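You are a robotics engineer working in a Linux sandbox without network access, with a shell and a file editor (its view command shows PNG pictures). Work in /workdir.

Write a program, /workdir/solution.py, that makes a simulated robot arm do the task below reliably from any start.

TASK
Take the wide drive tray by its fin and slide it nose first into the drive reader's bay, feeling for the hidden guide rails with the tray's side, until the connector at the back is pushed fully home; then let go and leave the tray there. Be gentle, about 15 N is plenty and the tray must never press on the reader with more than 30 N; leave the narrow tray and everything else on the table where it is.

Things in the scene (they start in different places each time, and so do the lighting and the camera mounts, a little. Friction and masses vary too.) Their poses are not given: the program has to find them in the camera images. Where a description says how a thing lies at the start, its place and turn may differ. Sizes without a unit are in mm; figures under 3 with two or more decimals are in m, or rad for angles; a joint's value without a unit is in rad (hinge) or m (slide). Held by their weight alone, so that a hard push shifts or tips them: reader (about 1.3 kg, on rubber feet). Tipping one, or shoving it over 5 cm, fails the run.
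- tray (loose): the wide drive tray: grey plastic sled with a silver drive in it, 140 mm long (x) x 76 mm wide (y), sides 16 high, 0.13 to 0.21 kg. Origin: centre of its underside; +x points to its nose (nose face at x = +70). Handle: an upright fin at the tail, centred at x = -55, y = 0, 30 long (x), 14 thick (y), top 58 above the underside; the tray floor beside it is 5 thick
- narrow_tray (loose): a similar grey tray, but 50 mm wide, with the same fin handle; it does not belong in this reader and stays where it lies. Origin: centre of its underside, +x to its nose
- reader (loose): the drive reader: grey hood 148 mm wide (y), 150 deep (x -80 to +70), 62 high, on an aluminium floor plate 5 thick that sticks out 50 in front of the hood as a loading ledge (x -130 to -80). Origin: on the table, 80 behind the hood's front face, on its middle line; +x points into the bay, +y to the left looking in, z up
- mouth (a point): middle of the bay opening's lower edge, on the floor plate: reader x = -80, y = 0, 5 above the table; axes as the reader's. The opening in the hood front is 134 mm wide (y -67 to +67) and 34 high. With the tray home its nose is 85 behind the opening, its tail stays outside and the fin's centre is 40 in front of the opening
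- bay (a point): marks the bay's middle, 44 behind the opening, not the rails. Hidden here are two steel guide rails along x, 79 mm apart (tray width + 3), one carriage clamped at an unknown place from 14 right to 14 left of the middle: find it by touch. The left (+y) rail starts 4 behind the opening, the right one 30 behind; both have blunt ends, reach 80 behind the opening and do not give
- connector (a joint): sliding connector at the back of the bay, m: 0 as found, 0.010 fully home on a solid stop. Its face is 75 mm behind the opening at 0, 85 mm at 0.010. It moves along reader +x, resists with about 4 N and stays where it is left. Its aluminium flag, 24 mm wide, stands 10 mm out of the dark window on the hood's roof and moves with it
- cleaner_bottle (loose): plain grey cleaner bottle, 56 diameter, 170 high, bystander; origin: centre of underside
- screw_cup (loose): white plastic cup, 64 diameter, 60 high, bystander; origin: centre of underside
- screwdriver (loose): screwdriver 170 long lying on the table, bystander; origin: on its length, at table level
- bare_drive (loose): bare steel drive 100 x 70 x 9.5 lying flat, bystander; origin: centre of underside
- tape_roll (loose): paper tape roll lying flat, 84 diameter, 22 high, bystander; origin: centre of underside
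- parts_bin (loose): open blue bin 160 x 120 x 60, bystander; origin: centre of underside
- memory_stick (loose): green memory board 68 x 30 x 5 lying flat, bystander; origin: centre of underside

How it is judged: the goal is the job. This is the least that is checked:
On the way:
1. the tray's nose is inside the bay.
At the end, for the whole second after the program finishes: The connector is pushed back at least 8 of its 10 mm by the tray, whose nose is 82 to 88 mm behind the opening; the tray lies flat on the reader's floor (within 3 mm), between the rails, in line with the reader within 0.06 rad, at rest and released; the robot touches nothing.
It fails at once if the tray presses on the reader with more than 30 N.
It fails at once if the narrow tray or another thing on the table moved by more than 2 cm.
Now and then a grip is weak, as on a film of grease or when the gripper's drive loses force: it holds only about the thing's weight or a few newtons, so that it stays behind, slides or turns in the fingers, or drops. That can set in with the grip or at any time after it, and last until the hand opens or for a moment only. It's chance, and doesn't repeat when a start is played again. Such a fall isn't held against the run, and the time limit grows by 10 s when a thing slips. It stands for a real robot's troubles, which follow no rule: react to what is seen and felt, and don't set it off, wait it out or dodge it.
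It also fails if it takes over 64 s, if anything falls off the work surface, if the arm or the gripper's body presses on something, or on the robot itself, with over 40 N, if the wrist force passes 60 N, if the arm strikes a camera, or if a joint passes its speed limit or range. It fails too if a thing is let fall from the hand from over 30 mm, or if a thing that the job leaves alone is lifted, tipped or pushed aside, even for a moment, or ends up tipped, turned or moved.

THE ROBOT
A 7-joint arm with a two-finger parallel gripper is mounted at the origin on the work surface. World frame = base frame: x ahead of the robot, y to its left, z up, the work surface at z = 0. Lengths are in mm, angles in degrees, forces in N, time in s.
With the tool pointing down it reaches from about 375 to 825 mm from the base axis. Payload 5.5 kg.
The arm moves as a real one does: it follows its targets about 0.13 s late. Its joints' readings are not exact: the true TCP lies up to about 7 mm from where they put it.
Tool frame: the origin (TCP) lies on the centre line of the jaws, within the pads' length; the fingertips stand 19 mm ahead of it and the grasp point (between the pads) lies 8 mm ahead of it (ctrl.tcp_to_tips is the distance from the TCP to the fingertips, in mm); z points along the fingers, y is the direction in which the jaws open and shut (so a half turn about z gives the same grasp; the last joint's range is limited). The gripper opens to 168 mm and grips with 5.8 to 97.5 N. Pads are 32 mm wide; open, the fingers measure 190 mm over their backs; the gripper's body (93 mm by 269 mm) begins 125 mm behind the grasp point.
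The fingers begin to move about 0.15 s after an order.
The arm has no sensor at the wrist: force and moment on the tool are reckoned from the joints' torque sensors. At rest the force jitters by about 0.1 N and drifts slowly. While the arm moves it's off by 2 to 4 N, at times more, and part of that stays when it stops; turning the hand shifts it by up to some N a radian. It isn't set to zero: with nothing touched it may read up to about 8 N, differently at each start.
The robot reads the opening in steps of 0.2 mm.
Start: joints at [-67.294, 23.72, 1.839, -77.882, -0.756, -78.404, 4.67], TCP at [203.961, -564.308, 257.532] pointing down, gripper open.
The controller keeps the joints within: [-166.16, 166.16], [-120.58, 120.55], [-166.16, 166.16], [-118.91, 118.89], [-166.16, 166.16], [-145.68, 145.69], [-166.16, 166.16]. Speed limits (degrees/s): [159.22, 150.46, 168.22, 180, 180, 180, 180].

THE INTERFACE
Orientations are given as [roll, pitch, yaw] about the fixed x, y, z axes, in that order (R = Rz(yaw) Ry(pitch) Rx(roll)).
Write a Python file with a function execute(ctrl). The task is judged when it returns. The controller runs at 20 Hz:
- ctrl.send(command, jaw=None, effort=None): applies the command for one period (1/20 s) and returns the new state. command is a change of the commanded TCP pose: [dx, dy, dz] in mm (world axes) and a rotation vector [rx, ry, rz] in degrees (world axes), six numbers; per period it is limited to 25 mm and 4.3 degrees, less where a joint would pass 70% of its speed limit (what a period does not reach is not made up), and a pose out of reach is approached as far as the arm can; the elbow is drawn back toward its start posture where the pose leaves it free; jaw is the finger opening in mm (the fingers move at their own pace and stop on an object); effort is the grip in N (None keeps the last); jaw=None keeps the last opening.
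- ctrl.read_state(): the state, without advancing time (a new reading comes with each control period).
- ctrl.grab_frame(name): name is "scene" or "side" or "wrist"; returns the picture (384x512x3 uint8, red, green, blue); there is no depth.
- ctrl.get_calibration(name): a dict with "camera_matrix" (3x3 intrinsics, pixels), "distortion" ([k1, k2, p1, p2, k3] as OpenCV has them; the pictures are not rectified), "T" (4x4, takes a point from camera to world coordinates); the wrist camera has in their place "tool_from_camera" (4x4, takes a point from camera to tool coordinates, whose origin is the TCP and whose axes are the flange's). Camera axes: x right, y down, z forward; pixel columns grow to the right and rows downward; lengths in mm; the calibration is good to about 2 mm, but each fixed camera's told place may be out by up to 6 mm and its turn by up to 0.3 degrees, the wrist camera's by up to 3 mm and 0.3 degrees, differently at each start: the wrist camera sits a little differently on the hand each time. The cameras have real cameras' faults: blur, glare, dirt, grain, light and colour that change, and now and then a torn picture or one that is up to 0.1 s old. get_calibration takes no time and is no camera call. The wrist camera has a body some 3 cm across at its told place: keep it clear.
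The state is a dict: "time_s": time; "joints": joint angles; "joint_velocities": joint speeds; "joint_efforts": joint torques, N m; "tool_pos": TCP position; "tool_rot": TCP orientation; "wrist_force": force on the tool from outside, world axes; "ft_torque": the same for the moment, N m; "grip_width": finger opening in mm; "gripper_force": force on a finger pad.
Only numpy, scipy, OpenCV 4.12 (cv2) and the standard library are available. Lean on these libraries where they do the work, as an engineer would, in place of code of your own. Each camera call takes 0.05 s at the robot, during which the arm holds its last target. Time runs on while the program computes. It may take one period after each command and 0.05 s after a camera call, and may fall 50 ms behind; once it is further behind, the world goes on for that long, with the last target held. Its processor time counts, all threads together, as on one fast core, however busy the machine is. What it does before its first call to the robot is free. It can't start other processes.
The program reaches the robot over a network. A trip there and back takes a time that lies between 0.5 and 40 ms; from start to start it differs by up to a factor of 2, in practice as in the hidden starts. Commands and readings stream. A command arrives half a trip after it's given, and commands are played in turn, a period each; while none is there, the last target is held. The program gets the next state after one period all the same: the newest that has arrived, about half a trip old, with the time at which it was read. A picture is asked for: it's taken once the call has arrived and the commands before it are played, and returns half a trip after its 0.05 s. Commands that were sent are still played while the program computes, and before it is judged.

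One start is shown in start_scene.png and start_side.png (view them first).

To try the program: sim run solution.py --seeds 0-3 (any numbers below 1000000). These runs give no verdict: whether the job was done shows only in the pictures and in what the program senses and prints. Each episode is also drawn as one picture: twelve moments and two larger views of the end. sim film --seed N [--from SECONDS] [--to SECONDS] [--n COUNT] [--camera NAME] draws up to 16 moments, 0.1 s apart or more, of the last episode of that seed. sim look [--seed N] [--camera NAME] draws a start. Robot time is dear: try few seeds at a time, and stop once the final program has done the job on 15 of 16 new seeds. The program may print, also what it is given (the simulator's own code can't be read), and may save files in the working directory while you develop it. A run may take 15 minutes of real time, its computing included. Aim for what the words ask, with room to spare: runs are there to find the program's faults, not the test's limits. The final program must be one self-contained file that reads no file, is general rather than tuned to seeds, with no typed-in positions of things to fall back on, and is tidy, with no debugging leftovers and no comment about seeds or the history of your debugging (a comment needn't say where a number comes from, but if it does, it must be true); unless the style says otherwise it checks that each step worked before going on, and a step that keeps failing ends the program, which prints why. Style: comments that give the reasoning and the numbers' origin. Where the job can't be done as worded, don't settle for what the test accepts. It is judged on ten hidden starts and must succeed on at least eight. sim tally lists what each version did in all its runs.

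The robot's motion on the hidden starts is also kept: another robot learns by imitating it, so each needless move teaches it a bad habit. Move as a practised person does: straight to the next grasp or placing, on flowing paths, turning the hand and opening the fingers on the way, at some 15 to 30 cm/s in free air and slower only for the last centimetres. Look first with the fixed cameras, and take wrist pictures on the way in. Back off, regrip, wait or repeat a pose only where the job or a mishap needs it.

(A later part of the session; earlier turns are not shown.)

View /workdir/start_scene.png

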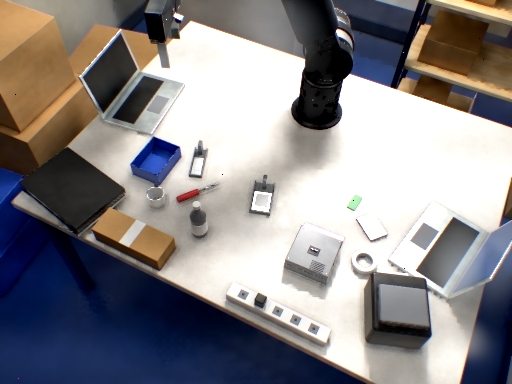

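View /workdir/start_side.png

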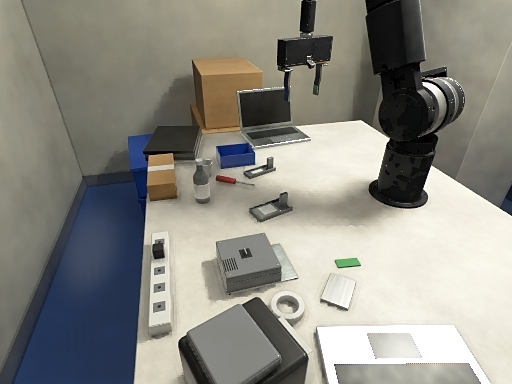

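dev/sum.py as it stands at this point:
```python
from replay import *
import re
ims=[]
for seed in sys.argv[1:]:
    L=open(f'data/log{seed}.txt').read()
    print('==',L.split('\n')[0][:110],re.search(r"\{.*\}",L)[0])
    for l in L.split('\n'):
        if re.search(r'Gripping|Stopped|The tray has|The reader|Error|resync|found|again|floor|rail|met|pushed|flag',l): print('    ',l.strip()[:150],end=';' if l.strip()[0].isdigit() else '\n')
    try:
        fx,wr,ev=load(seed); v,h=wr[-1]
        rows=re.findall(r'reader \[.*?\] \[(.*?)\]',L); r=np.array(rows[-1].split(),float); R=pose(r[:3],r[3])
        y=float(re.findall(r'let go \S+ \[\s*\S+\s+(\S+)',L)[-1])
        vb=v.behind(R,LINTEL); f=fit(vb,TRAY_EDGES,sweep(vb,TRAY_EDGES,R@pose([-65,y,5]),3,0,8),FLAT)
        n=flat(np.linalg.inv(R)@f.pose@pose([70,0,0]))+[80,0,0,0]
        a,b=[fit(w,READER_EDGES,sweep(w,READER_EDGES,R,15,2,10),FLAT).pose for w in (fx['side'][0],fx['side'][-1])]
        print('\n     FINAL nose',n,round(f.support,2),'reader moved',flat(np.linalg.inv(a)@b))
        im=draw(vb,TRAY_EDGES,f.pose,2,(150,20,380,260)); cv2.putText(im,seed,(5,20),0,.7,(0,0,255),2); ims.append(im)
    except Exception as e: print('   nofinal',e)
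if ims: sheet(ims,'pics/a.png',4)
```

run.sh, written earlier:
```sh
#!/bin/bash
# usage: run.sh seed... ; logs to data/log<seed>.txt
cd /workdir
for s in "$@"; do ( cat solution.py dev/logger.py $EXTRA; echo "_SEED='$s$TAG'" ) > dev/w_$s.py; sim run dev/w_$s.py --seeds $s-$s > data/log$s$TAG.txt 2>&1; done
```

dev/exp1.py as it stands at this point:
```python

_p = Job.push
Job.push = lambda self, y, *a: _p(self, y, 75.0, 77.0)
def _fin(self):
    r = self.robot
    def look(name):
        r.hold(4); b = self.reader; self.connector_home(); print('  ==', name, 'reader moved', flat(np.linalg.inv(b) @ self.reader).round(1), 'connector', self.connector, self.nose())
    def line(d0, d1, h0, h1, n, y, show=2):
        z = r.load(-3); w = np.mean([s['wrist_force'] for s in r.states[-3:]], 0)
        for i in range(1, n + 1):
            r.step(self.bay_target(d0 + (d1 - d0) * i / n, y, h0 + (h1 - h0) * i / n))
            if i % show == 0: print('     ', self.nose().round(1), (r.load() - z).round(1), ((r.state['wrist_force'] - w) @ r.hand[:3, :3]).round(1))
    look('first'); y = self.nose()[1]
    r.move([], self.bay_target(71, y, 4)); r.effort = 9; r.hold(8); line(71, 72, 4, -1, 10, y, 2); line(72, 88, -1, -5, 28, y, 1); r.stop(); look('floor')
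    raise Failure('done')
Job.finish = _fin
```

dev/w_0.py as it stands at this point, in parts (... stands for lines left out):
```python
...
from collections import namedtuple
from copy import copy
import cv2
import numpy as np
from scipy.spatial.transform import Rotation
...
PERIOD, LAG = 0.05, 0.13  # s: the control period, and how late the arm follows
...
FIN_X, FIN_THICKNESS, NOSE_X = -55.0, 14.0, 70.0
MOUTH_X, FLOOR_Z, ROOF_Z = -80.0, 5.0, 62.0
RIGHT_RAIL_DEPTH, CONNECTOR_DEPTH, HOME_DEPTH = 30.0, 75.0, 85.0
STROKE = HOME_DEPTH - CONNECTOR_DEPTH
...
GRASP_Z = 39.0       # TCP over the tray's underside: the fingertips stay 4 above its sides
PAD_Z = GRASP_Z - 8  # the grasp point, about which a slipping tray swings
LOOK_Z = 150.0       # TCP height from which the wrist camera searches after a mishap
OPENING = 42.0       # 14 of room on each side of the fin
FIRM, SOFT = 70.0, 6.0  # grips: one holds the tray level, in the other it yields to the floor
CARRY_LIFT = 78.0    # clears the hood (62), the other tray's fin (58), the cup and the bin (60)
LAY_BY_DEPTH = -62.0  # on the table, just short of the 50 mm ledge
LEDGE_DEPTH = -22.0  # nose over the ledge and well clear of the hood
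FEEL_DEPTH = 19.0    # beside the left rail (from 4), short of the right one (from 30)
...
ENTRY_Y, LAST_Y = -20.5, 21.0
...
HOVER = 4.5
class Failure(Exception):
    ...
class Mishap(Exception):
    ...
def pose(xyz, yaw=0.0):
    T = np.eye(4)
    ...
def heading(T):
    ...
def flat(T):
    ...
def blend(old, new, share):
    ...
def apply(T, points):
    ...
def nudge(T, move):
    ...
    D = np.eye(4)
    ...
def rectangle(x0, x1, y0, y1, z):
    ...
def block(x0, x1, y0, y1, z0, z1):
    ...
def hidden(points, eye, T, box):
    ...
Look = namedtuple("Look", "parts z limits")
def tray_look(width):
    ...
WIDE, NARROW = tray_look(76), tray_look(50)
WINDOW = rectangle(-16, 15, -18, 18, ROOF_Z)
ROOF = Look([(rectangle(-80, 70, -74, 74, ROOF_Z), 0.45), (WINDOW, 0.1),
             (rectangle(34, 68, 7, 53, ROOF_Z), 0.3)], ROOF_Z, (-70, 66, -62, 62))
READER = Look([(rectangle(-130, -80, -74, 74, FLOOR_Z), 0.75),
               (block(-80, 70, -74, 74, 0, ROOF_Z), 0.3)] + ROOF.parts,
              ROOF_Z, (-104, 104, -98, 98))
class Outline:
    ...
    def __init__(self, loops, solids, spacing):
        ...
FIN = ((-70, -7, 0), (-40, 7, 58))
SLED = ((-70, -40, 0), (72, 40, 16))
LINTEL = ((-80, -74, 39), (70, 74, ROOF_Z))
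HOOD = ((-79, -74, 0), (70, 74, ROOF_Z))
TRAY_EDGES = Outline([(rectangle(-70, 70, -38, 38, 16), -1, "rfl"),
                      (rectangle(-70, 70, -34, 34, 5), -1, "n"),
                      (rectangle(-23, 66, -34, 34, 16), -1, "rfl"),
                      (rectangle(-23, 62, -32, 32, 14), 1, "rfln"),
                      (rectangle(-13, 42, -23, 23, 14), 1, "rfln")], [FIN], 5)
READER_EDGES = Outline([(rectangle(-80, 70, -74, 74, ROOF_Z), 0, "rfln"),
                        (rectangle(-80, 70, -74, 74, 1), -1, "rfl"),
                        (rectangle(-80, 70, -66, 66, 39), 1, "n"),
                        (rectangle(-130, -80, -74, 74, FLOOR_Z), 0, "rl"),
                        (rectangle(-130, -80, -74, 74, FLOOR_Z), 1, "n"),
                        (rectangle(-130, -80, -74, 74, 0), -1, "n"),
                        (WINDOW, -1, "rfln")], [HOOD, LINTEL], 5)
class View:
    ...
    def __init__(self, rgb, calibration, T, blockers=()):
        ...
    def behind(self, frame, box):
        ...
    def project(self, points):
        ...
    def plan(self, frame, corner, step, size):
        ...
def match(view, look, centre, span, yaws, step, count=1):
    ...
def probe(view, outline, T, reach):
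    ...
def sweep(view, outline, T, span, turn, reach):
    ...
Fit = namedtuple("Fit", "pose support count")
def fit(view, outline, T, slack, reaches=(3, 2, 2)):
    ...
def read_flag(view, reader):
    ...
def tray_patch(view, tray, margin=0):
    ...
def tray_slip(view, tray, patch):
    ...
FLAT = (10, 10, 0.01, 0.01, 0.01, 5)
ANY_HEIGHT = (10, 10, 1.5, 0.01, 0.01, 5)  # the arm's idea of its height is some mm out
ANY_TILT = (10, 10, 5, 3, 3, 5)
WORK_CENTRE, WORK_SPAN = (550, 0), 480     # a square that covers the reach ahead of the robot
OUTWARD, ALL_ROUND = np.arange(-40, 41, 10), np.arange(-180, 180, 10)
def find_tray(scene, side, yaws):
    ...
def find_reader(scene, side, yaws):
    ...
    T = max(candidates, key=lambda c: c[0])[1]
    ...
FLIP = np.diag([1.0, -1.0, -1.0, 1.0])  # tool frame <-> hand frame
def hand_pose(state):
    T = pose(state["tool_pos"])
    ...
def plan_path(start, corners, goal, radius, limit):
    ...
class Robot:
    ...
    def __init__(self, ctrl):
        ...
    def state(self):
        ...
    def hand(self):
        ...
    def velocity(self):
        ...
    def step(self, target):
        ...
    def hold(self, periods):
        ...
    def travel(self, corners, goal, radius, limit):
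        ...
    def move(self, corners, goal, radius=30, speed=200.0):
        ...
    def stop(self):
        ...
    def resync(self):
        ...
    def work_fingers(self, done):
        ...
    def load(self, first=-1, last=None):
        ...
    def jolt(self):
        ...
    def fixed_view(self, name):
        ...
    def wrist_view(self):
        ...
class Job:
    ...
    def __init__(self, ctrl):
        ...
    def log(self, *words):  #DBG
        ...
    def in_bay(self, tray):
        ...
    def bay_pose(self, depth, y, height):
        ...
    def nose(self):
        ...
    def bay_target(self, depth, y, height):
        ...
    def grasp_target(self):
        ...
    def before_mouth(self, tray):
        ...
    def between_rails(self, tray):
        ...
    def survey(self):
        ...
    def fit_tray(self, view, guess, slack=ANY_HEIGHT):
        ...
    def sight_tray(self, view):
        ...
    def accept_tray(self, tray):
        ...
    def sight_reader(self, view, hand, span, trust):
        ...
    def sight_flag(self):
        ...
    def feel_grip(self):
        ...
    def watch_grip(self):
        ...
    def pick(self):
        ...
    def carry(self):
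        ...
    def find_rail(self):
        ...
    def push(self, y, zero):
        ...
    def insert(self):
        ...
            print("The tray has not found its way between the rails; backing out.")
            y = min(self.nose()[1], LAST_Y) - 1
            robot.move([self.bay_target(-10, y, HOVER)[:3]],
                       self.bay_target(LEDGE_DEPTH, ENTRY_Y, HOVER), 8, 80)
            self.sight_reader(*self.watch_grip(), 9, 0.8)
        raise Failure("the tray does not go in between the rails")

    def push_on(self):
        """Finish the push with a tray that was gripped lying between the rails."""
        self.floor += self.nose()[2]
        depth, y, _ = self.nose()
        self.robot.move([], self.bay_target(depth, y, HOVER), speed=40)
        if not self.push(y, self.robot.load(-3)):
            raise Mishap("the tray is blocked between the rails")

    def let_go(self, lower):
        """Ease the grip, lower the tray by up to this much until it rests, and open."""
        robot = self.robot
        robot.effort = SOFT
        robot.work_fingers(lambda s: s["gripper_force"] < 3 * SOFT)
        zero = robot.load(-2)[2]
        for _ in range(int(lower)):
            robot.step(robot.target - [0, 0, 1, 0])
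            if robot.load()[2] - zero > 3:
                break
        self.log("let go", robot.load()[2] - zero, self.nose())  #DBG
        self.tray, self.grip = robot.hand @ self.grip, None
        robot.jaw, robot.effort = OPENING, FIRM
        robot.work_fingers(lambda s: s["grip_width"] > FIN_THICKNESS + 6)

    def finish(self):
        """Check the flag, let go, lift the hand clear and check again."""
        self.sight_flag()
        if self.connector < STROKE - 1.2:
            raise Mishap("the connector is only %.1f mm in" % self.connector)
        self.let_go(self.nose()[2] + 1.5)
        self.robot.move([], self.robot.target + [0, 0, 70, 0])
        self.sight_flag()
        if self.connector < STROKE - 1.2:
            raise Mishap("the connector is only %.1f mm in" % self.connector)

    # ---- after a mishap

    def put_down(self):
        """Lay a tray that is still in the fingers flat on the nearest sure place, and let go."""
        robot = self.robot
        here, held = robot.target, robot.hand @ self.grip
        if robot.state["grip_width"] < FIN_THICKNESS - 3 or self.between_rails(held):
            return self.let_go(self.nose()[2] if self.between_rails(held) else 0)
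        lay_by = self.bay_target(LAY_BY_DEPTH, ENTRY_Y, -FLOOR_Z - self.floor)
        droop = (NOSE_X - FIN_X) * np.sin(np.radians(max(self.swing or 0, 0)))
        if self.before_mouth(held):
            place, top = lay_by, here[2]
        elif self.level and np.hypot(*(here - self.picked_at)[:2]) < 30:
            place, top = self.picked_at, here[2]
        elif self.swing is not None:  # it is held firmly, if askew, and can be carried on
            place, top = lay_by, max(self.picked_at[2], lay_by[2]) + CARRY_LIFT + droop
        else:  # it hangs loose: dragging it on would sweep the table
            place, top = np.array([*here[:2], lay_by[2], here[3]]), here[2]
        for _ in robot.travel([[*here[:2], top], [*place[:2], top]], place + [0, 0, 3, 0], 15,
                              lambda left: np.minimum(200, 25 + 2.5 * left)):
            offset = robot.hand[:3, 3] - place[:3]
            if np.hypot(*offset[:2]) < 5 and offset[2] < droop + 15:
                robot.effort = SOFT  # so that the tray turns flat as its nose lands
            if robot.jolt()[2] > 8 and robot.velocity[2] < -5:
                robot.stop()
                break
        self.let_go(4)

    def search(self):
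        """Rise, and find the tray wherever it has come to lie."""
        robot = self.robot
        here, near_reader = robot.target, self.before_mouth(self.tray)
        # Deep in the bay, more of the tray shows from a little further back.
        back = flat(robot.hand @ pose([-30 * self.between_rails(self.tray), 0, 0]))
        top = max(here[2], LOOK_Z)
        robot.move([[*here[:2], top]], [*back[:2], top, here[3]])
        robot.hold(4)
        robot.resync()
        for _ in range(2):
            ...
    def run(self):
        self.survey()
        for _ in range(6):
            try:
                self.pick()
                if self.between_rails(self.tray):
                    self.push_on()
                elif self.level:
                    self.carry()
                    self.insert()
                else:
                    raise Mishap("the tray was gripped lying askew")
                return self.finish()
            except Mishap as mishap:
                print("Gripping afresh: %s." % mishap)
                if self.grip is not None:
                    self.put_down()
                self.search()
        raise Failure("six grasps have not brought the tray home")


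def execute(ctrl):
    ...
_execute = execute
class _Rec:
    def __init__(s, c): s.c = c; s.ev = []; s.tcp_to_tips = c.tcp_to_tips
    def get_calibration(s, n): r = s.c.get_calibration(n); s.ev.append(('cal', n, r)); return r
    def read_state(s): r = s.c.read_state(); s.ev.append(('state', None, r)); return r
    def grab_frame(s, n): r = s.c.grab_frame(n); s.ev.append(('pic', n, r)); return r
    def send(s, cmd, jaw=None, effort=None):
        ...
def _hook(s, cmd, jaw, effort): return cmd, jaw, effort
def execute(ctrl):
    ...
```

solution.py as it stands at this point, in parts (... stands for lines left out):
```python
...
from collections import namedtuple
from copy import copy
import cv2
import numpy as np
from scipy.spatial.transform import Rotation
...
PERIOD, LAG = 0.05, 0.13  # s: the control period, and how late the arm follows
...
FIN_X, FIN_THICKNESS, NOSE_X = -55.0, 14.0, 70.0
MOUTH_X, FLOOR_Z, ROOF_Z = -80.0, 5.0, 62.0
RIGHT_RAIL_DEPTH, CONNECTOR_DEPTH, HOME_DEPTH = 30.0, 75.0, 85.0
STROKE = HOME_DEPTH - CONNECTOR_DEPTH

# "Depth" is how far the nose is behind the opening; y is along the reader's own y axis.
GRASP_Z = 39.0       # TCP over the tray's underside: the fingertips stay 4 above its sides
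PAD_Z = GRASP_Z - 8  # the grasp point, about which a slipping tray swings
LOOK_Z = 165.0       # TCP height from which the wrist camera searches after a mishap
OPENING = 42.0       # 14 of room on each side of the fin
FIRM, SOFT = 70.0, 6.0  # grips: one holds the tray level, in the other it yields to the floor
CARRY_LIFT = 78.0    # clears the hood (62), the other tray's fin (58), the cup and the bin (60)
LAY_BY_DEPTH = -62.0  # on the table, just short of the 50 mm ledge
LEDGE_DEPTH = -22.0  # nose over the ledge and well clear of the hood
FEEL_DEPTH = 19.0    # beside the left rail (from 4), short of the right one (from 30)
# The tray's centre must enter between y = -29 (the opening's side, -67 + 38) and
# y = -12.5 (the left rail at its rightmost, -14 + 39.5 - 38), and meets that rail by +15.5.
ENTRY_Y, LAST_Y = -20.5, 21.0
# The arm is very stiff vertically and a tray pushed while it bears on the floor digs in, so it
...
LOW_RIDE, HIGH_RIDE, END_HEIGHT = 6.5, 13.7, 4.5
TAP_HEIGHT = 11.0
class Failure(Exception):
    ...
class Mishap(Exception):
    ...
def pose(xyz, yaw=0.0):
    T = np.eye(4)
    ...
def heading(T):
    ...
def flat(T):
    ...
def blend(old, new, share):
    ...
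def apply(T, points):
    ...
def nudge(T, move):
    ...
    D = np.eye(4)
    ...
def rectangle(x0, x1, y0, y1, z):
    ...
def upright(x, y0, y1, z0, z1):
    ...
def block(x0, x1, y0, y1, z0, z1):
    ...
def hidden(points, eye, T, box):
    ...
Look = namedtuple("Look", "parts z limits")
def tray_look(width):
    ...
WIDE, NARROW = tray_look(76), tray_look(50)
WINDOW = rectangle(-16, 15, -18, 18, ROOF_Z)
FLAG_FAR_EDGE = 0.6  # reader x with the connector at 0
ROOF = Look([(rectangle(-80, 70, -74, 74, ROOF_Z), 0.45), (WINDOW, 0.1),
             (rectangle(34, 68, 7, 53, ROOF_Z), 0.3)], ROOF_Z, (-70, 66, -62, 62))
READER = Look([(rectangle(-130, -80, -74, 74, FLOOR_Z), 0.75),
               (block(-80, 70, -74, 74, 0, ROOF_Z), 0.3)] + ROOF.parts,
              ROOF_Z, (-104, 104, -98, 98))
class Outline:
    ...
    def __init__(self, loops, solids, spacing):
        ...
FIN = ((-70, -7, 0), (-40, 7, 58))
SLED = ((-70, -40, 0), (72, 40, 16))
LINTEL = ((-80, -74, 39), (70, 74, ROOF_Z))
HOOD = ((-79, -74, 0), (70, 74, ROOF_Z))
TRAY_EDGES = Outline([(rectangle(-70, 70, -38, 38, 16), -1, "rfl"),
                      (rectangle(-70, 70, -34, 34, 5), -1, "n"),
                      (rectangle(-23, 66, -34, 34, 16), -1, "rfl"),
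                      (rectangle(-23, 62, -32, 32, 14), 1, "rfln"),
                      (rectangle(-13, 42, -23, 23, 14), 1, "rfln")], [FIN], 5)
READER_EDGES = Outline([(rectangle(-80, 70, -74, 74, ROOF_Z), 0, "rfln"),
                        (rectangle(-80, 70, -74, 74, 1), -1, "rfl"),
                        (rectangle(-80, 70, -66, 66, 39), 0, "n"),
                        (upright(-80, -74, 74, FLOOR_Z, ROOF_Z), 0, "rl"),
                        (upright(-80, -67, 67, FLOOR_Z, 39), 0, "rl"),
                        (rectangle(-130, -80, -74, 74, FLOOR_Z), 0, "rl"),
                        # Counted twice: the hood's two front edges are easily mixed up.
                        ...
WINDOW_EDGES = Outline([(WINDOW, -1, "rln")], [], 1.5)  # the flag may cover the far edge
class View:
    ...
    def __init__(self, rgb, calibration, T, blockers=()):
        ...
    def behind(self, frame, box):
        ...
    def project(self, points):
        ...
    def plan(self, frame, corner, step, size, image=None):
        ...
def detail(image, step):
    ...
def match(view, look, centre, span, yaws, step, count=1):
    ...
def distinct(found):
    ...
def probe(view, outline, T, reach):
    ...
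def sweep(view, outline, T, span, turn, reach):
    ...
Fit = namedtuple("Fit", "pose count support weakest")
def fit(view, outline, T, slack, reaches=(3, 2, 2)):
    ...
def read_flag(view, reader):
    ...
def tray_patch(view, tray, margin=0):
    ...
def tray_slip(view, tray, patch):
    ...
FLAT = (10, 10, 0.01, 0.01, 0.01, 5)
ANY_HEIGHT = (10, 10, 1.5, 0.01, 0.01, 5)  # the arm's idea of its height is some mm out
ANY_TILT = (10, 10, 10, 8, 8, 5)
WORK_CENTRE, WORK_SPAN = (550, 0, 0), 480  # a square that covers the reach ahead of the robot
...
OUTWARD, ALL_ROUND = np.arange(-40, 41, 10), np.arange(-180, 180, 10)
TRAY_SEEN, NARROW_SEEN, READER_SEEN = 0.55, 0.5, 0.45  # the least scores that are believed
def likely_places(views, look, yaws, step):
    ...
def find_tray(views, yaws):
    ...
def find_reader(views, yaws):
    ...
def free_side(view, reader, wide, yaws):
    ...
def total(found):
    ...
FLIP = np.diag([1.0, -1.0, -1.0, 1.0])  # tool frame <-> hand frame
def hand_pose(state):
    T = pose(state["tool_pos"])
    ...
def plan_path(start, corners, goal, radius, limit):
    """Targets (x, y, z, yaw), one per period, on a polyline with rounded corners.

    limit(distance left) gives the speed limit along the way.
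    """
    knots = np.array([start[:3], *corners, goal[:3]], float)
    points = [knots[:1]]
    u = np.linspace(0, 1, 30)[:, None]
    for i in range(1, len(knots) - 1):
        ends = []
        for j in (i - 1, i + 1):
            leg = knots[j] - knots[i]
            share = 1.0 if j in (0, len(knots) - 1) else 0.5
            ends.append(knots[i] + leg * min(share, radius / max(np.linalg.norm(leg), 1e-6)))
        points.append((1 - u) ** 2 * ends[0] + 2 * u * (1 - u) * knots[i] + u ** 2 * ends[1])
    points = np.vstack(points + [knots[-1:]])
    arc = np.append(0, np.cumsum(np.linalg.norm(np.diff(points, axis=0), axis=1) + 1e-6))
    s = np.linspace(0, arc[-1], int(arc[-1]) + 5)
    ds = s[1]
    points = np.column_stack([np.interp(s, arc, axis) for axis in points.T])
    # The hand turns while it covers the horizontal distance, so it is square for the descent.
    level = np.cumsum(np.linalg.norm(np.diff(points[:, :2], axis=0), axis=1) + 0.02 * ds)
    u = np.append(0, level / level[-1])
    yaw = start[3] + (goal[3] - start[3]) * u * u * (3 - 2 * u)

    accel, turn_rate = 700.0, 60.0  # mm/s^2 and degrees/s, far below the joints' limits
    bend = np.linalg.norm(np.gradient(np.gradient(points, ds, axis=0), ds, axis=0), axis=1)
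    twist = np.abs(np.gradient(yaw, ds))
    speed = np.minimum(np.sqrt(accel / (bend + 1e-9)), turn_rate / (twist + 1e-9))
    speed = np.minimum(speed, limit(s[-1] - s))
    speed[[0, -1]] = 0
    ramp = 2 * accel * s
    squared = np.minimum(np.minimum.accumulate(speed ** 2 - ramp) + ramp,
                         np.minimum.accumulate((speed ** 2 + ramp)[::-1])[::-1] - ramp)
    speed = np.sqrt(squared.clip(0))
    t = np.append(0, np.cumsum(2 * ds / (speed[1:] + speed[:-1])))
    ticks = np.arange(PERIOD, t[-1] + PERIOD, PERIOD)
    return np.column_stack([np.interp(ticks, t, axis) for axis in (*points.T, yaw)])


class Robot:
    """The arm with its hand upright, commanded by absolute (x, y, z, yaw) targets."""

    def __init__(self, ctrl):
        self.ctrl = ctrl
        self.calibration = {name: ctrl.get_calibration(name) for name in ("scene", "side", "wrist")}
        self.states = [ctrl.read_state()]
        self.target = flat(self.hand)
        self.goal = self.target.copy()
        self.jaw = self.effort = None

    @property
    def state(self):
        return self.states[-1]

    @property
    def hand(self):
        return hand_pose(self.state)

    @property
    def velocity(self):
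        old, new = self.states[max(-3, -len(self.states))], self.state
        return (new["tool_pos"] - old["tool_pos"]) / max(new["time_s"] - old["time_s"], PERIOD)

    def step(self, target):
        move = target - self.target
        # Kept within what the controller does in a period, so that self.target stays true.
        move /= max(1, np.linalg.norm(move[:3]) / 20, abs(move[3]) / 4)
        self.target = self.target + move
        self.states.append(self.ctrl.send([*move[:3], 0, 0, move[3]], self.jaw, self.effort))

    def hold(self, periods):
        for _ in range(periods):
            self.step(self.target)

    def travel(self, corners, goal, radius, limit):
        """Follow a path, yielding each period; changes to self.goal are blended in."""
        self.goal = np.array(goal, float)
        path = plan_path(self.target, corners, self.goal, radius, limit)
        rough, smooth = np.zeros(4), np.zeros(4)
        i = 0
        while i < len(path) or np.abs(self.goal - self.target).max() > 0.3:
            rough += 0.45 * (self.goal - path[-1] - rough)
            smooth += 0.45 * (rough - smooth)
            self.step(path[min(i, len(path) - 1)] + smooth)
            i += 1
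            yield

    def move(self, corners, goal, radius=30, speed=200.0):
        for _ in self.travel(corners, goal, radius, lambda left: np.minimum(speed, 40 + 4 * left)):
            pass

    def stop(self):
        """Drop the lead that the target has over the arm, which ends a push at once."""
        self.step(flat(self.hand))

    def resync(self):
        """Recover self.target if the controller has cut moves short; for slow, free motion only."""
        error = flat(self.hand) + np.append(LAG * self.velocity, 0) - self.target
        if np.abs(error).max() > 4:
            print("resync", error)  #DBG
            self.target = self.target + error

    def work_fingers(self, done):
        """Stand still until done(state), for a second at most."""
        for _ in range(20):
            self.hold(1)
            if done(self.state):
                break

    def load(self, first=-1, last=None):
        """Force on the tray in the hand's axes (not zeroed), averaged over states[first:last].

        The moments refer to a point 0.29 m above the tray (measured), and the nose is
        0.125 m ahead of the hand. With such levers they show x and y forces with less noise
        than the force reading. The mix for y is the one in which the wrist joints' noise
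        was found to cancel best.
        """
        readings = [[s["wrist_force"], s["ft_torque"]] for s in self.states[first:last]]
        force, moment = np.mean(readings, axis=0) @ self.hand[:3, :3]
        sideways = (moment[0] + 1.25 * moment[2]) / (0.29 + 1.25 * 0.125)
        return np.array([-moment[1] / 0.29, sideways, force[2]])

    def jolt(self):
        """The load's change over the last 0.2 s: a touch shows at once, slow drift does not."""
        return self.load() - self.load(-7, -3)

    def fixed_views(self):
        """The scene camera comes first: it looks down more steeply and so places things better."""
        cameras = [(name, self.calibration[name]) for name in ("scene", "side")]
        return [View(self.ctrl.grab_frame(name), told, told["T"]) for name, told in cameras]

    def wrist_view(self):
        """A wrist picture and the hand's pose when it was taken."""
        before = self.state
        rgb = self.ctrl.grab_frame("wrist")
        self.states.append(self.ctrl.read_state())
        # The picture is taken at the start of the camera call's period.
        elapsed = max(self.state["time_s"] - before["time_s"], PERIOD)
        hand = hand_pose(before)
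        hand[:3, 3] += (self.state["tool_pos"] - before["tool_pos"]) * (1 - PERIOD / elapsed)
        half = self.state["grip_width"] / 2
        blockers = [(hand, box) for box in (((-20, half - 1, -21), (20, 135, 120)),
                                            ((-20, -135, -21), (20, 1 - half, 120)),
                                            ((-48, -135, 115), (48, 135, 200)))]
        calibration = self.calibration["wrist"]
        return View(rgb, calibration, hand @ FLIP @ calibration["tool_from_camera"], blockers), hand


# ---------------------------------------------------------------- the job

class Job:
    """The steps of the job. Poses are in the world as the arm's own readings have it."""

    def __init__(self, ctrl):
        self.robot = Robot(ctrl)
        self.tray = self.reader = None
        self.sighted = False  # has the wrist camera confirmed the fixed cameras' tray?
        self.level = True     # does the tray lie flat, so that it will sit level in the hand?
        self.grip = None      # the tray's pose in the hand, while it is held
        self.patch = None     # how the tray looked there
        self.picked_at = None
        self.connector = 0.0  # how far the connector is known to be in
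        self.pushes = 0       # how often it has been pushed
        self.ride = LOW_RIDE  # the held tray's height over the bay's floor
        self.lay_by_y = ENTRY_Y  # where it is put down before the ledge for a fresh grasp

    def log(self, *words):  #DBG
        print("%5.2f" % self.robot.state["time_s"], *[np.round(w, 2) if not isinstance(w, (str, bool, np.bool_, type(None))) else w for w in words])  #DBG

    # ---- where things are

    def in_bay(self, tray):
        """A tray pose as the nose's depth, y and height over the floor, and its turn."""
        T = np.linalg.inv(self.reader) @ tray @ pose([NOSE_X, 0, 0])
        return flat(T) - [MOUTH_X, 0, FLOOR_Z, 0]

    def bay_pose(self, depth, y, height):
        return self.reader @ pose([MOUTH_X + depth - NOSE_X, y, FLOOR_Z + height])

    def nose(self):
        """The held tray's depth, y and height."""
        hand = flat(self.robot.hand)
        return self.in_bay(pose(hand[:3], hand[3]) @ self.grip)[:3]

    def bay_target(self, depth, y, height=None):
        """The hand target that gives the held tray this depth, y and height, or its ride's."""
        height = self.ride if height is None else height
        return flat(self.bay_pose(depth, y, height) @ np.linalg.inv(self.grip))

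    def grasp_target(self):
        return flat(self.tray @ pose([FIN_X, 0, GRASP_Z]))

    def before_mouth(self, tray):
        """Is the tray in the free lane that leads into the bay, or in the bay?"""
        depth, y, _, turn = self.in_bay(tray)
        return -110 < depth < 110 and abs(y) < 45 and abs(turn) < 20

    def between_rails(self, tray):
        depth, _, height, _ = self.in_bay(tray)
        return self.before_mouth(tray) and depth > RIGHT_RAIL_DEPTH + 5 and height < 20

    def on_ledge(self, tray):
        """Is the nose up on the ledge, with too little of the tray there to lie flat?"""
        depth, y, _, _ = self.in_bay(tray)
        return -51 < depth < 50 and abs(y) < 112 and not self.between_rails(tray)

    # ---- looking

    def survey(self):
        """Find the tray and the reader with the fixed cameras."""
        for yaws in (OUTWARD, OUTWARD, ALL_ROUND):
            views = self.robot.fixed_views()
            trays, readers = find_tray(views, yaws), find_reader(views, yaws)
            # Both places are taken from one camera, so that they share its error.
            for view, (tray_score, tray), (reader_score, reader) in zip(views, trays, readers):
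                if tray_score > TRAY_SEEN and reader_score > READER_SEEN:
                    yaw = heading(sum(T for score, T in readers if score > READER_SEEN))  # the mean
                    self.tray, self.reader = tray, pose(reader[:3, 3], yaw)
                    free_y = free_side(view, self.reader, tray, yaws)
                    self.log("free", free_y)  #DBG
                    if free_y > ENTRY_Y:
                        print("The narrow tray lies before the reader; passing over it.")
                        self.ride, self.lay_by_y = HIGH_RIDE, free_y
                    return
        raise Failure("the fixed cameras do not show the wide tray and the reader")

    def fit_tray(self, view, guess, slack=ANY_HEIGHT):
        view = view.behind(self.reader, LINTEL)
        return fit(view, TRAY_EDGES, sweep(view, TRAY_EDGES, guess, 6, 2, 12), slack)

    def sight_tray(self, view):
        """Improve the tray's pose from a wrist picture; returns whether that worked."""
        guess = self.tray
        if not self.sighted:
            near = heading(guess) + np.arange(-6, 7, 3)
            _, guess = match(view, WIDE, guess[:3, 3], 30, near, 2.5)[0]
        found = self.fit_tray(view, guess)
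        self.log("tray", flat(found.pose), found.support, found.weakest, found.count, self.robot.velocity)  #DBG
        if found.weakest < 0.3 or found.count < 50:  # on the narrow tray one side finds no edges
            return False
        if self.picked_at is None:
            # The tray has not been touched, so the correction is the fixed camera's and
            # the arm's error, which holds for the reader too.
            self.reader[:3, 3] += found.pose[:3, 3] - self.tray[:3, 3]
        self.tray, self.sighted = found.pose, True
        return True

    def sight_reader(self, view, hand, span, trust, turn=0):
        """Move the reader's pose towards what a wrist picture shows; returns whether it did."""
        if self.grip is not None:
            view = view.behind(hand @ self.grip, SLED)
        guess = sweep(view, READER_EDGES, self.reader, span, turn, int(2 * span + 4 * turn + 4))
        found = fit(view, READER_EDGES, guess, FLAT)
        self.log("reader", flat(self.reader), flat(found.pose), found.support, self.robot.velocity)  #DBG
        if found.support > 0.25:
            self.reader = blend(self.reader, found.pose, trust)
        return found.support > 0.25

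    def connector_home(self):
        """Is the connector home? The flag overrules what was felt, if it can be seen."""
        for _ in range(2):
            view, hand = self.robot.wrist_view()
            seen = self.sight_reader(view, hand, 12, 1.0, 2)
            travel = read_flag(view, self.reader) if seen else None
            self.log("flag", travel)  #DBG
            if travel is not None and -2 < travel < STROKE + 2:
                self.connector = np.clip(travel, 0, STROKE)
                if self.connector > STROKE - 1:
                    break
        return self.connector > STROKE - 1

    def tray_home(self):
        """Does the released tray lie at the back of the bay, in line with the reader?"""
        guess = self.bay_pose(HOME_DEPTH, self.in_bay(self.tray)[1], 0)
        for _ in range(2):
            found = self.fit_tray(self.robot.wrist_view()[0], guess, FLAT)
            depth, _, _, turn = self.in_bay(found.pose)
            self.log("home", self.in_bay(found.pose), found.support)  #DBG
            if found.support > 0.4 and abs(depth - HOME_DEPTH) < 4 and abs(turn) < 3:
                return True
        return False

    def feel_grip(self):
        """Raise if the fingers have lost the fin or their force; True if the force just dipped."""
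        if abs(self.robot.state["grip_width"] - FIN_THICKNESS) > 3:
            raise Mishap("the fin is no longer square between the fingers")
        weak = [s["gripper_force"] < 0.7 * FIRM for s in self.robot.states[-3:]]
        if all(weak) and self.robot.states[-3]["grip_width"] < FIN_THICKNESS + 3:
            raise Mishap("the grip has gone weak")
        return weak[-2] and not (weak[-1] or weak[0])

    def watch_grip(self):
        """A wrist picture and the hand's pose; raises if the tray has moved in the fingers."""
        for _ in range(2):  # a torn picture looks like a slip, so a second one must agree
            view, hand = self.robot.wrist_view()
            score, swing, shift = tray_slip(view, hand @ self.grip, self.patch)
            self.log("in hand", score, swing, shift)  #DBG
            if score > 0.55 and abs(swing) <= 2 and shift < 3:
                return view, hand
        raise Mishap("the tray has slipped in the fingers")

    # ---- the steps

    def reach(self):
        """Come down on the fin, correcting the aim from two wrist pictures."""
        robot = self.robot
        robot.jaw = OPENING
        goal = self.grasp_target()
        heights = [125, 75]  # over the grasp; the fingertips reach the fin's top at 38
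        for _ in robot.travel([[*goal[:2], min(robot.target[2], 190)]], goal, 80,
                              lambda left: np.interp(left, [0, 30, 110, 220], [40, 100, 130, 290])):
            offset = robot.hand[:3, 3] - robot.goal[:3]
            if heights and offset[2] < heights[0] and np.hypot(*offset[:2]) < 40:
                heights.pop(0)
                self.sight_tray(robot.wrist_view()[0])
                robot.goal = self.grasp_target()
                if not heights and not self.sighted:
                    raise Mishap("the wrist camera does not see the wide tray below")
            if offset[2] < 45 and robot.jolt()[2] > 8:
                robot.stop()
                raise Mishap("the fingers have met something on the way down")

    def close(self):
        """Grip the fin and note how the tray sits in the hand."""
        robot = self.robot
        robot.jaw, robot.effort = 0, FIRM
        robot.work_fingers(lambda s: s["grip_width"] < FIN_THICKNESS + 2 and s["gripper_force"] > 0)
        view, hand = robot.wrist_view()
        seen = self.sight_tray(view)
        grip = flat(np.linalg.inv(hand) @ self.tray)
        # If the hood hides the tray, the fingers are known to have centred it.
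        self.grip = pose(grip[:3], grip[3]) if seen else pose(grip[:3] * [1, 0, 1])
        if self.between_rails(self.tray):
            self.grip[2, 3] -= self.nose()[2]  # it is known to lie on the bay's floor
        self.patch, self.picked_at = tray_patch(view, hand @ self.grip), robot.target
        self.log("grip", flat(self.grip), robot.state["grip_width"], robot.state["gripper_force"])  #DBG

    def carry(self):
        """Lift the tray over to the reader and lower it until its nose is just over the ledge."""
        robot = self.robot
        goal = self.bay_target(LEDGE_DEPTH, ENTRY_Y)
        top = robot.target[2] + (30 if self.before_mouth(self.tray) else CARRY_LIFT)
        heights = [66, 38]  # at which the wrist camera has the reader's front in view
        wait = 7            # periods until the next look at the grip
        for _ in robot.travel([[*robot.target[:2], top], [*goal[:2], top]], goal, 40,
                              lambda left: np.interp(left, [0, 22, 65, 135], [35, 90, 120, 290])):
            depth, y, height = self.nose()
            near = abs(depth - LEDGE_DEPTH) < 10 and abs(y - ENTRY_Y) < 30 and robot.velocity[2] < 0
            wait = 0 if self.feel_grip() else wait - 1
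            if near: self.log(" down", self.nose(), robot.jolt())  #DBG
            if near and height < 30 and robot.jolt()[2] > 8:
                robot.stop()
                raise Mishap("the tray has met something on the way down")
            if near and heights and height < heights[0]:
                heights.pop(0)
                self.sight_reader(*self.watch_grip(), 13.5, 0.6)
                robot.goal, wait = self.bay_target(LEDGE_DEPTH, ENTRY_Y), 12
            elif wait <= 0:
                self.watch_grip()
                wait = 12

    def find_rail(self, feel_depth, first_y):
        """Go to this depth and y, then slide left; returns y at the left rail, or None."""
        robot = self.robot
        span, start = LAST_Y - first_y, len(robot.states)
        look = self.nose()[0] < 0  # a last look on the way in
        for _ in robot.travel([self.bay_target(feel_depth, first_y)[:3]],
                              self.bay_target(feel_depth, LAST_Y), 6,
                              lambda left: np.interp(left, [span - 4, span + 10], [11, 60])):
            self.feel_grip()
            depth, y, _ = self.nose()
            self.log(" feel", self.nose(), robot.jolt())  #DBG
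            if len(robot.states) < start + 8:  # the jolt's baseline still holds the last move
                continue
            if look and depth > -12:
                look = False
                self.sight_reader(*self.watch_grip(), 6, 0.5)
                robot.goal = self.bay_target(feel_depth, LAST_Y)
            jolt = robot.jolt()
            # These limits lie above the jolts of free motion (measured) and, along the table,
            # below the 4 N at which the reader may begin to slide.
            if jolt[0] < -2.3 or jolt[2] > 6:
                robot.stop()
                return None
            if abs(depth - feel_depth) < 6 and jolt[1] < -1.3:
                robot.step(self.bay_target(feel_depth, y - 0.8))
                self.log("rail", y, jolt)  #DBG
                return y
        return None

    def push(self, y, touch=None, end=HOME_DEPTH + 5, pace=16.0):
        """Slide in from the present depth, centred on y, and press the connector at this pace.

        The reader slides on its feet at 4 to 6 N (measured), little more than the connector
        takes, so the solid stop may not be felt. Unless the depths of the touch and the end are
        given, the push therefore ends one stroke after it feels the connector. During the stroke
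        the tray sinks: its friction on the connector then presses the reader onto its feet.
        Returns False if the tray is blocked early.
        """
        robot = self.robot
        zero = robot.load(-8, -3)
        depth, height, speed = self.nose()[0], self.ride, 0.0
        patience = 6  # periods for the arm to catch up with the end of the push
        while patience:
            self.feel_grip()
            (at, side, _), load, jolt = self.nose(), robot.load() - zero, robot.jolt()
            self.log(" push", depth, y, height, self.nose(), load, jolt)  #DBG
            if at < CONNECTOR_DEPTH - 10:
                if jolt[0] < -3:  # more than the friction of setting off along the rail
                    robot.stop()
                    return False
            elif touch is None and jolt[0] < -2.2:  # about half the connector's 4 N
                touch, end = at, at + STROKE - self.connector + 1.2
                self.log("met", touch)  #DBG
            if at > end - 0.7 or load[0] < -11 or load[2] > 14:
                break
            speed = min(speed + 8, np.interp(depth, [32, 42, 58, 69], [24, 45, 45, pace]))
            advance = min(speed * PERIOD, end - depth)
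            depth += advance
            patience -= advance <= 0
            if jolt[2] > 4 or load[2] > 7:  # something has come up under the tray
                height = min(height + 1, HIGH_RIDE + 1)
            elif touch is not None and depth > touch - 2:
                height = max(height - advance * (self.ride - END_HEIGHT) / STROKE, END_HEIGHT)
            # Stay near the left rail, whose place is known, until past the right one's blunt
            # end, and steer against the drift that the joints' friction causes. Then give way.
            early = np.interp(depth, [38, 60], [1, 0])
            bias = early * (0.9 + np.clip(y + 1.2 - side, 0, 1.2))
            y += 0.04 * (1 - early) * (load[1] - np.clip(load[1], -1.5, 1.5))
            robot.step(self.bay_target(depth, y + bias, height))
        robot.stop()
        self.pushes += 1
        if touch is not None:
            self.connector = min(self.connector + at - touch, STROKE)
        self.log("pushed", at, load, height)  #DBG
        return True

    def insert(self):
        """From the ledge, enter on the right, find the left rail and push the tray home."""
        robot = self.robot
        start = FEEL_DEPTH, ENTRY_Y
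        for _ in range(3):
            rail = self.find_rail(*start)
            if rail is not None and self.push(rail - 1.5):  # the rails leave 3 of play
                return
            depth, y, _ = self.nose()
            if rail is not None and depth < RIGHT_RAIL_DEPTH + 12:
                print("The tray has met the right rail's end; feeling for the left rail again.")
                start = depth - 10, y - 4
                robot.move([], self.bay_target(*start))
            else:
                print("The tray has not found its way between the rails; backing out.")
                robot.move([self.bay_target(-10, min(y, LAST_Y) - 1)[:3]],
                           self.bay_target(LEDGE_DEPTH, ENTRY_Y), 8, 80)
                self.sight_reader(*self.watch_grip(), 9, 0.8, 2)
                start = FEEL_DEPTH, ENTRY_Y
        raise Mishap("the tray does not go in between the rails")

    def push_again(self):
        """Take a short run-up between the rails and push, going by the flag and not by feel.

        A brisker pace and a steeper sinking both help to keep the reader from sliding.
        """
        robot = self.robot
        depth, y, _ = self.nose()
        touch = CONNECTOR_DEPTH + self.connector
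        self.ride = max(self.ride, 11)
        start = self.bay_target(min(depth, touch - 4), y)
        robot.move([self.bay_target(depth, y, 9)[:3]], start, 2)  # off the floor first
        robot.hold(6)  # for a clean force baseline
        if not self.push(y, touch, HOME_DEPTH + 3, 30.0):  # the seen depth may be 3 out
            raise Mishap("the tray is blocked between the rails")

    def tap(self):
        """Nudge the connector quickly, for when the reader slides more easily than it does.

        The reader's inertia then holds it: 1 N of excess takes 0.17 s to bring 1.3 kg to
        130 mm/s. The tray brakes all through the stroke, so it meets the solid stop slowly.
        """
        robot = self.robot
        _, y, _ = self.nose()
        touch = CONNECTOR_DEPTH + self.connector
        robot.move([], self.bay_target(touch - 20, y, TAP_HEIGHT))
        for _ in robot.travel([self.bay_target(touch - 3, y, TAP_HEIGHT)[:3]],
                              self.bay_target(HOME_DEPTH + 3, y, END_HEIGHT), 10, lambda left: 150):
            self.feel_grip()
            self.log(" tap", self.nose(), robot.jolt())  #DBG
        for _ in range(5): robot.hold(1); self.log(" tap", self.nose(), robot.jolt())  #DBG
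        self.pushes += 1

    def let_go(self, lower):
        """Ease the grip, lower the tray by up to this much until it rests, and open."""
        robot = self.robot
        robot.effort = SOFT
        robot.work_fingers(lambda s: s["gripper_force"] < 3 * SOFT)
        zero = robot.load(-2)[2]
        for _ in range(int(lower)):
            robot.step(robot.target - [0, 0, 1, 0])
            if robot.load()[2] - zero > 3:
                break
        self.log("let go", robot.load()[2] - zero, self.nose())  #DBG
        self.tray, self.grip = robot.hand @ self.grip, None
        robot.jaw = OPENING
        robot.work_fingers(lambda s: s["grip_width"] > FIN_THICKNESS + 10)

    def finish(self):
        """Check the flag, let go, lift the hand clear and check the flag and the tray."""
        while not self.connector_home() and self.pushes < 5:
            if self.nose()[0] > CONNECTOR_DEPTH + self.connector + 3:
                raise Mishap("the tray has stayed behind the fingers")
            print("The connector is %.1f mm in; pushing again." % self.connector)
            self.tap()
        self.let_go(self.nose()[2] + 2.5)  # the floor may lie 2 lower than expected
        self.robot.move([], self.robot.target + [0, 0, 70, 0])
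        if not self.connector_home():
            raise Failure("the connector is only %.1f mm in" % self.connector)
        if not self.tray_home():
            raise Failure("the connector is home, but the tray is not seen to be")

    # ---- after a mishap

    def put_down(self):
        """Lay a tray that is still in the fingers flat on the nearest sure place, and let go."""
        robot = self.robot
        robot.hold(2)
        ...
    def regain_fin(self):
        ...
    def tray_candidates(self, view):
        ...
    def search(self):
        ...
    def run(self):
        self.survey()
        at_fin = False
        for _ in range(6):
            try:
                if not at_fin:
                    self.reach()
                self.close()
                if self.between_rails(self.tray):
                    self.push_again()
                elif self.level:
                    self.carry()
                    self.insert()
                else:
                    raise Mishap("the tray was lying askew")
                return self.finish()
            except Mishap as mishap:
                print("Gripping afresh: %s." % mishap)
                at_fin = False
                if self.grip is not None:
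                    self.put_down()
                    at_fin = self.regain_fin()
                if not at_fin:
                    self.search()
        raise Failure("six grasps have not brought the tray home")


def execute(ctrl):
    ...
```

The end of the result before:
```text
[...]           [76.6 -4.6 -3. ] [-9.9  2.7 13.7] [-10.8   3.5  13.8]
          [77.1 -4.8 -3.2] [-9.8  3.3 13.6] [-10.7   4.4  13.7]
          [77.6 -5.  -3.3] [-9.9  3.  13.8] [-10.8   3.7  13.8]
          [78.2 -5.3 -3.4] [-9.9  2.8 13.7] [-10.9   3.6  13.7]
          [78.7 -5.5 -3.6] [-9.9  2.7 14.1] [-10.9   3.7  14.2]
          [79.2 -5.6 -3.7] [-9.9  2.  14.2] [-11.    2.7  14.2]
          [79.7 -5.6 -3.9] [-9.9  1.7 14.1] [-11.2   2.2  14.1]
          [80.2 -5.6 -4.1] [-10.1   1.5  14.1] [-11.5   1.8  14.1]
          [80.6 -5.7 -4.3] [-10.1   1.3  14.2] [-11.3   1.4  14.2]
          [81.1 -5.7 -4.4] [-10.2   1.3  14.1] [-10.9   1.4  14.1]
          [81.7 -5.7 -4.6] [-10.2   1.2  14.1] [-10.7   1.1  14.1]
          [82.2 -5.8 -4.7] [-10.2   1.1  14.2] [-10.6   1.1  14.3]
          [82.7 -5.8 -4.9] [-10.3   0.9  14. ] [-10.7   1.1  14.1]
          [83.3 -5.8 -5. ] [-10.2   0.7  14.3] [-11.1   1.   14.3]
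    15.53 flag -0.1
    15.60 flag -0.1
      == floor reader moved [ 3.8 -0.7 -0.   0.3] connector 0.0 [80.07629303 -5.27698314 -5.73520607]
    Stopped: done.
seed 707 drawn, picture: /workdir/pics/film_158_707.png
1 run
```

```bash
cd /workdir && sed -i 's/r.effort = 9;/r.effort = 13;/; s/line(72, 88, -1, -5, 28, y, 1)/line(72, 88, -1, -6.5, 28, y, 2)/' dev/exp1.py && TAG=x EXTRA=dev/exp1.py dev/run.sh 707; head -2 data/log707x.txt; awk '/pushed/{f=1} f' data/log707x.txt | grep -v ' reader \[' | cut -c1-130
```

```text
seed 707: ran (18.84 s, 0.12 s of it while the program computed)
  peaks (forces smoothed over 0.04 s; joint_speed as a share of its limit): {'wrist_N': 26.11, 'joint_speed': 0.25}
    14.22 pushed 75.92 [-4.48 -0.16  0.97] 5.58
    14.48 flag -0.1
    14.56 flag -0.1
      == first reader moved [ 1.9 -1.2 -0.  -0.2] connector 0.0 [74.06305586 -4.1596473   5.60685291]
          [71.3 -4.1  4.4] [-0.1 -0.1 -0. ] [-0.4  0.2 -0. ]
          [71.6 -4.3  4.3] [-0.1 -0.1 -0.5] [-0.5  0.4 -0.5]
          [72.2 -4.1  4.2] [-0.  -0.1 -0.4] [-0.5  0.8 -0.4]
          [72.7 -3.8  4. ] [ 0.1 -0.2  0.3] [-0.9  0.8  0.3]
          [72.7 -3.8  2.8] [ 0.1 -0.3  0.6] [-0.3  0.8  0.6]
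          [72.4 -3.9  1. ] [ 0.2 -0.1  0.8] [0.4 0.7 0.8]
          [72.  -4.2 -0.5] [ 1.1 -0.6 27.2] [ 1.5 -0.5 27.2]
          [72.1 -4.2 -1.1] [-3.6 -0.8 26.6] [-3.7 -1.3 26.7]
          [72.8 -4.1 -1.5] [-5.2  0.1 26.9] [-6.1  0.4 26.9]
          [74.1 -4.2 -1.8] [-5.2  0.5 26.9] [-6.1  1.  26.9]
          [75.1 -4.5 -2.4] [-9.1  4.  24.7] [-10.5   6.3  24.7]
          [75.9 -4.7 -3. ] [-11.2   4.5  23.2] [-12.7   6.6  23.2]
          [77.  -4.9 -3.5] [-12.    3.5  22.7] [-13.6   4.5  22.7]
          [78.  -5.1 -4. ] [-12.2   3.4  22.3] [-14.    4.   22.3]
          [78.9 -5.2 -4.4] [-12.5   2.4  22.2] [-14.    2.4  22.2]
          [79.9 -5.3 -4.9] [-12.6   1.9  21.9] [-14.3   1.8  22. ]
          [80.9 -5.4 -5.3] [-12.7   1.5  21.5] [-14.6   1.2  21.5]
          [81.9 -5.5 -5.7] [-12.8   1.2  21.9] [-14.5   0.8  21.9]
          [82.9 -5.5 -6.2] [-12.9   1.   21.2] [-14.3   0.3  21.3]
    17.32 flag -0.1
    17.39 flag -0.1
      == floor reader moved [ 2.  -0.4 -0.   0.1] connector 0.0 [81.56564347 -5.37288668 -6.60199926]
    Stopped: done.
seed 707 drawn, picture: /workdir/pics/film_159_707.png
1 run
```

```bash
cd /workdir && cp dev/debug.py solution.py && python - <<'E'
s=open('solution.py').read()
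def rep(a,b,n=1):
    global s
    assert s.count(a)==n,(a,s.count(a))
    s=s.replace(a,b)
def between(a,b,new):
    global s
    s=s[:s.index(a)]+new+s[s.index(b):]
between("    def push_again(","    # ---- after a mishap",'''    def push_on(self):
        """Finish the push after a fresh grasp between the rails, going by the flag, not by feel."""
        robot = self.robot
        depth, y, _ = self.nose()
        touch = CONNECTOR_DEPTH + self.connector
        start = self.bay_target(min(depth, touch - 4), y)
        robot.move([self.bay_target(depth, y, END_HEIGHT)[:3]], start, 2)  # off the floor first
        robot.hold(6)  # for a clean force baseline
        if not self.push(y, touch, HOME_DEPTH + 3):  # the seen depth may be 3 out
            raise Mishap("the tray is blocked between the rails")

    def set_down(self, lower, effort):
        """Ease the grip and lower the tray by up to this much, until it rests."""
        robot = self.robot
        robot.effort = effort
        robot.work_fingers(lambda s: s["gripper_force"] < 3 * SOFT)
        zero = robot.load(-2)[2]
        for _ in range(int(lower)):
            robot.step(robot.target - [0, 0, 1, 0])
            if robot.load()[2] - zero > 3:
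                break
        self.log("let go", robot.load()[2] - zero, self.nose())  #DBG

    def let_go(self, lower):
        robot = self.robot
        self.set_down(lower, SOFT)
        self.tray, self.grip = robot.hand @ self.grip, None
        robot.jaw = OPENING
        robot.work_fingers(lambda s: s["grip_width"] > FIN_THICKNESS + 10)

    def press_home(self):
        """Push with the tray bearing down on the floor, for a reader that slides too easily.

        That holds the reader twice as much as it drags it: its friction on the table was measured
        at 0.45, the tray's on it at 0.22. The fin slides in the eased grip, which caps the force
        and uses up some of the hand's travel.
        """
        robot = self.robot
        depth, y, height = self.nose()
        self.set_down(height + 2.5, PRESSING)
        height = self.in_bay(pose(robot.target[:3], robot.target[3]) @ self.grip)[2]
        robot.hold(4)
        for travel in np.arange(0, STROKE - self.connector + 7, 12 * PERIOD):
            robot.step(self.bay_target(depth + travel, y, height - 0.2 * travel))
            self.log(" press", self.nose(), robot.state["wrist_force"] @ robot.hand[:3, :3])  #DBG
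        robot.hold(3)

    def finish(self):
        """Check the flag, let go, lift the hand clear and check the flag and the tray."""
        before = self.reader
        if self.connector_home():
            self.let_go(self.nose()[2] + 2.5)  # the floor may lie 2 lower than expected
        elif self.nose()[0] > CONNECTOR_DEPTH + self.connector + 3:
            raise Mishap("the tray has stayed behind the fingers")
        else:
            print("The connector is %.1f mm in; bearing down to hold the reader." % self.connector)
            self.press_home()
            self.let_go(0)
        self.robot.move([], self.robot.target + [0, 0, 70, 0])
        if not self.connector_home():
            self.shoved += (np.linalg.inv(before) @ self.reader)[0, 3]
            if self.shoved > STROKE + 2:
                raise Failure("the reader slides away with the connector %.1f mm in" % self.connector)
            raise Mishap("the connector is not home")
        if not self.tray_home():
            raise Failure("the connector is home, but the tray is not clearly seen to be")

''')
rep("        self.pushes += 1\n","")
rep("        self.pushes = 0       # how often it has been pushed\n","        self.shoved = 0.0     # how far vain pushes have moved the reader\n")
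rep("self.push_again()","self.push_on()")
rep("end=HOME_DEPTH + 5, pace=16.0):","end=HOME_DEPTH + 5):")
rep("and press the connector at this pace.","and press the connector.")
rep("[24, 45, 45, pace]","[24, 45, 45, 16]")
rep('''FIRM, SOFT = 70.0, 6.0  # grips: one holds the tray level, in the other it yields to the floor
''','''FIRM, SOFT = 70.0, 6.0  # grips: one holds the tray level, in the other it yields to the floor
PRESSING = 8.0       # a grip in which the fin slides at about 16 N (measured)
''')
rep("abs(depth - HOME_DEPTH) < 4","depth > HOME_DEPTH - 3")
open('solution.py','w').write(s)
E
cat > dev/fault4.py <<'E'

_p = Job.push
def _push(self, y, *a):
    if not a: return _p(self, y, 75.0, dict(s=82.0, t=75.5)[_SEED[-1]])
    return _p(self, y, *a)
Job.push = _push
E
TAG=s EXTRA=dev/fault4.py dev/run.sh 600 & TAG=t EXTRA=dev/fault4.py dev/run.sh 9 & TAG=t EXTRA=dev/fault4.py dev/run.sh 2 & dev/run.sh 707 & wait; python dev/sum.py 600s 9t 2t 707; for s in 9t 600s; do awk '/bearing/{f=1} f' data/log$s.txt | awk '/ press /{if(k++%2)next} {print}' | cut -c1-120; done
```

```text
== seed 600: ran (17.37 s, 0.18 s of it while the program computed) {'wrist_N': 14.75, 'joint_speed': 0.19}
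     10.38 rail 9.01 [ 0.09 -1.76  0.18];     13.03 pushed 81.66 [-2.68 -1.14  1.13] 4.61;     13.09 flag 7.15;     13.16 flag 7.15;     15.88 flag 9.65;
     FINAL nose [85.77  9.43  5.    1.53] 0.86 reader moved [ 1.23 -0.43 -0.    0.69]
== seed 9: ran (17.57 s, 0.19 s of it while the program computed) {'wrist_N': 14.58, 'joint_speed': 0.24}
     10.36 rail 8.43 [-0.33 -1.97  0.1 ];     12.56 pushed 74.95 [0.14 0.19 0.38] 5.91;     12.62 flag -0.1;     12.69 flag -0.1;     16.06 flag 9.9;
     FINAL nose [85.74  6.46  5.    0.5 ] 0.87 reader moved [-1.68 -5.17  0.    3.51]
== seed 2: ran (17.67 s, 0.12 s of it while the program computed) {'wrist_N': 15.72, 'joint_speed': 0.42}
     10.23 rail 4.52 [ 0.13 -2.87  0.13];     12.63 pushed 74.75 [-3.6  -0.39  1.87] 5.89;     12.69 flag -0.1;     12.76 flag 0.15;     16.12 flag 9.65;     Stopped: the connector is home, but the tray is not clearly seen to be.

     FINAL nose [85.74  0.05  5.    0.58] 0.81 reader moved [ 0.58  0.92 -0.    0.01]
== seed 707: ran (17.92 s, 0.15 s of it while the program computed) {'wrist_N': 15.93, 'joint_speed': 0.25}
     9.88 rail -3.3 [ 0.29 -2.84  0.7 ];     12.03 met 74.55;     12.93 pushed 84.52 [-4.46 -0.29  2.29] 4.8;     13.01 flag 0.15;     13.07 flag 0.15;     16.40 flag 0.15;     16.47 flag 0.15;     Stopped: the reader slides away with the connector 0.2 mm in.

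     FINAL nose [84.32 -4.11  5.    0.47] 0.69 reader moved [-28.47   1.12  -0.     0.88]
    The connector is 0.0 mm in; bearing down to hold the reader.
    13.14 let go 0.98 [75.69  6.37  3.57]
    13.39  press [75.82  6.17 -0.08] [-5.52  4.35 12.21]
    13.49  press [75.84  6.26 -0.08] [-5.28  3.94 11.58]
    13.59  press [75.7   6.35 -0.5 ] [-1.85  3.91 12.74]
    13.69  press [75.79  6.35 -1.31] [-6.5   2.98 12.5 ]
    13.79  press [76.48  6.36 -2.08] [-10.31   1.14  10.83]
    13.89  press [77.65  6.39 -2.63] [-10.83   0.94  10.33]
    13.99  press [79.25  6.44 -2.88] [-10.96   0.54  10.07]
    14.09  press [80.43  6.49 -3.07] [-11.11   0.51   9.72]
    14.19  press [81.57  6.51 -3.29] [-10.92   1.29   9.6 ]
    14.29  press [82.72  6.28 -3.49] [-10.77   2.71   9.5 ]
    14.39  press [83.88  6.06 -3.7 ] [-10.64   3.27   9.17]
    14.49  press [85.01  5.81 -3.92] [-10.62   3.01   9.39]
    14.59  press [86.15  5.53 -4.12] [-10.65   3.33   9.71]
    14.69  press [87.29  5.23 -4.33] [-10.52   3.15   9.93]
    14.79  press [88.42  5.01 -4.54] [-10.92   2.85   9.9 ]
    14.99 let go -1.38 [90.08  5.09 -5.07]
    16.06 reader [705.62  51.11   3.88   6.63] [706.04  51.13   3.88   6.71] 0.79 [-5.16 -0.29 45.07]
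    16.06 flag 9.9
    16.12 home [85.79  2.62  0.    0.76] 0.94
    The tray is home and released.
seed 9 drawn, picture: /workdir/pics/film_161_9.png
1 run
    The connector is 7.2 mm in; bearing down to hold the reader.
    13.56 let go 1.01 [82.64  7.29  3.29]
    13.81  press [83.21  7.11 -0.27] [-0.09 -1.61 12.02]
    13.91  press [83.21  7.11 -0.27] [-0.13 -1.47 13.19]
    14.01  press [83.21  6.98 -0.75] [ 3.62 -1.2  13.53]
    14.11  press [83.31  6.92 -1.53] [-0.98 -1.26 13.05]
    14.21  press [83.99  6.81 -2.21] [-4.35 -1.2  12.29]
    14.31  press [85.17  6.77 -2.73] [-4.97 -2.23 11.4 ]
    14.41  press [86.72  6.8  -3.02] [-5.25 -2.51 11.04]
    14.51  press [87.62  6.8  -3.38] [-6.58 -3.14 10.04]
    14.61  press [88.39  6.79 -3.78] [-7.21 -2.88  9.27]
    14.81 let go -1.86 [90.31  6.82 -4.24]
    15.88 reader [660.13 116.62   2.71   9.07] [661.02 116.75   2.71   9.02] 0.83 [-5.22 -2.17 46.4 ]
    15.88 flag 9.65
    15.93 home [85.77  9.43 -0.    1.52] 0.86
    The tray is home and released.
seed 600 drawn, picture: /workdir/pics/film_162_600.png
1 run
```

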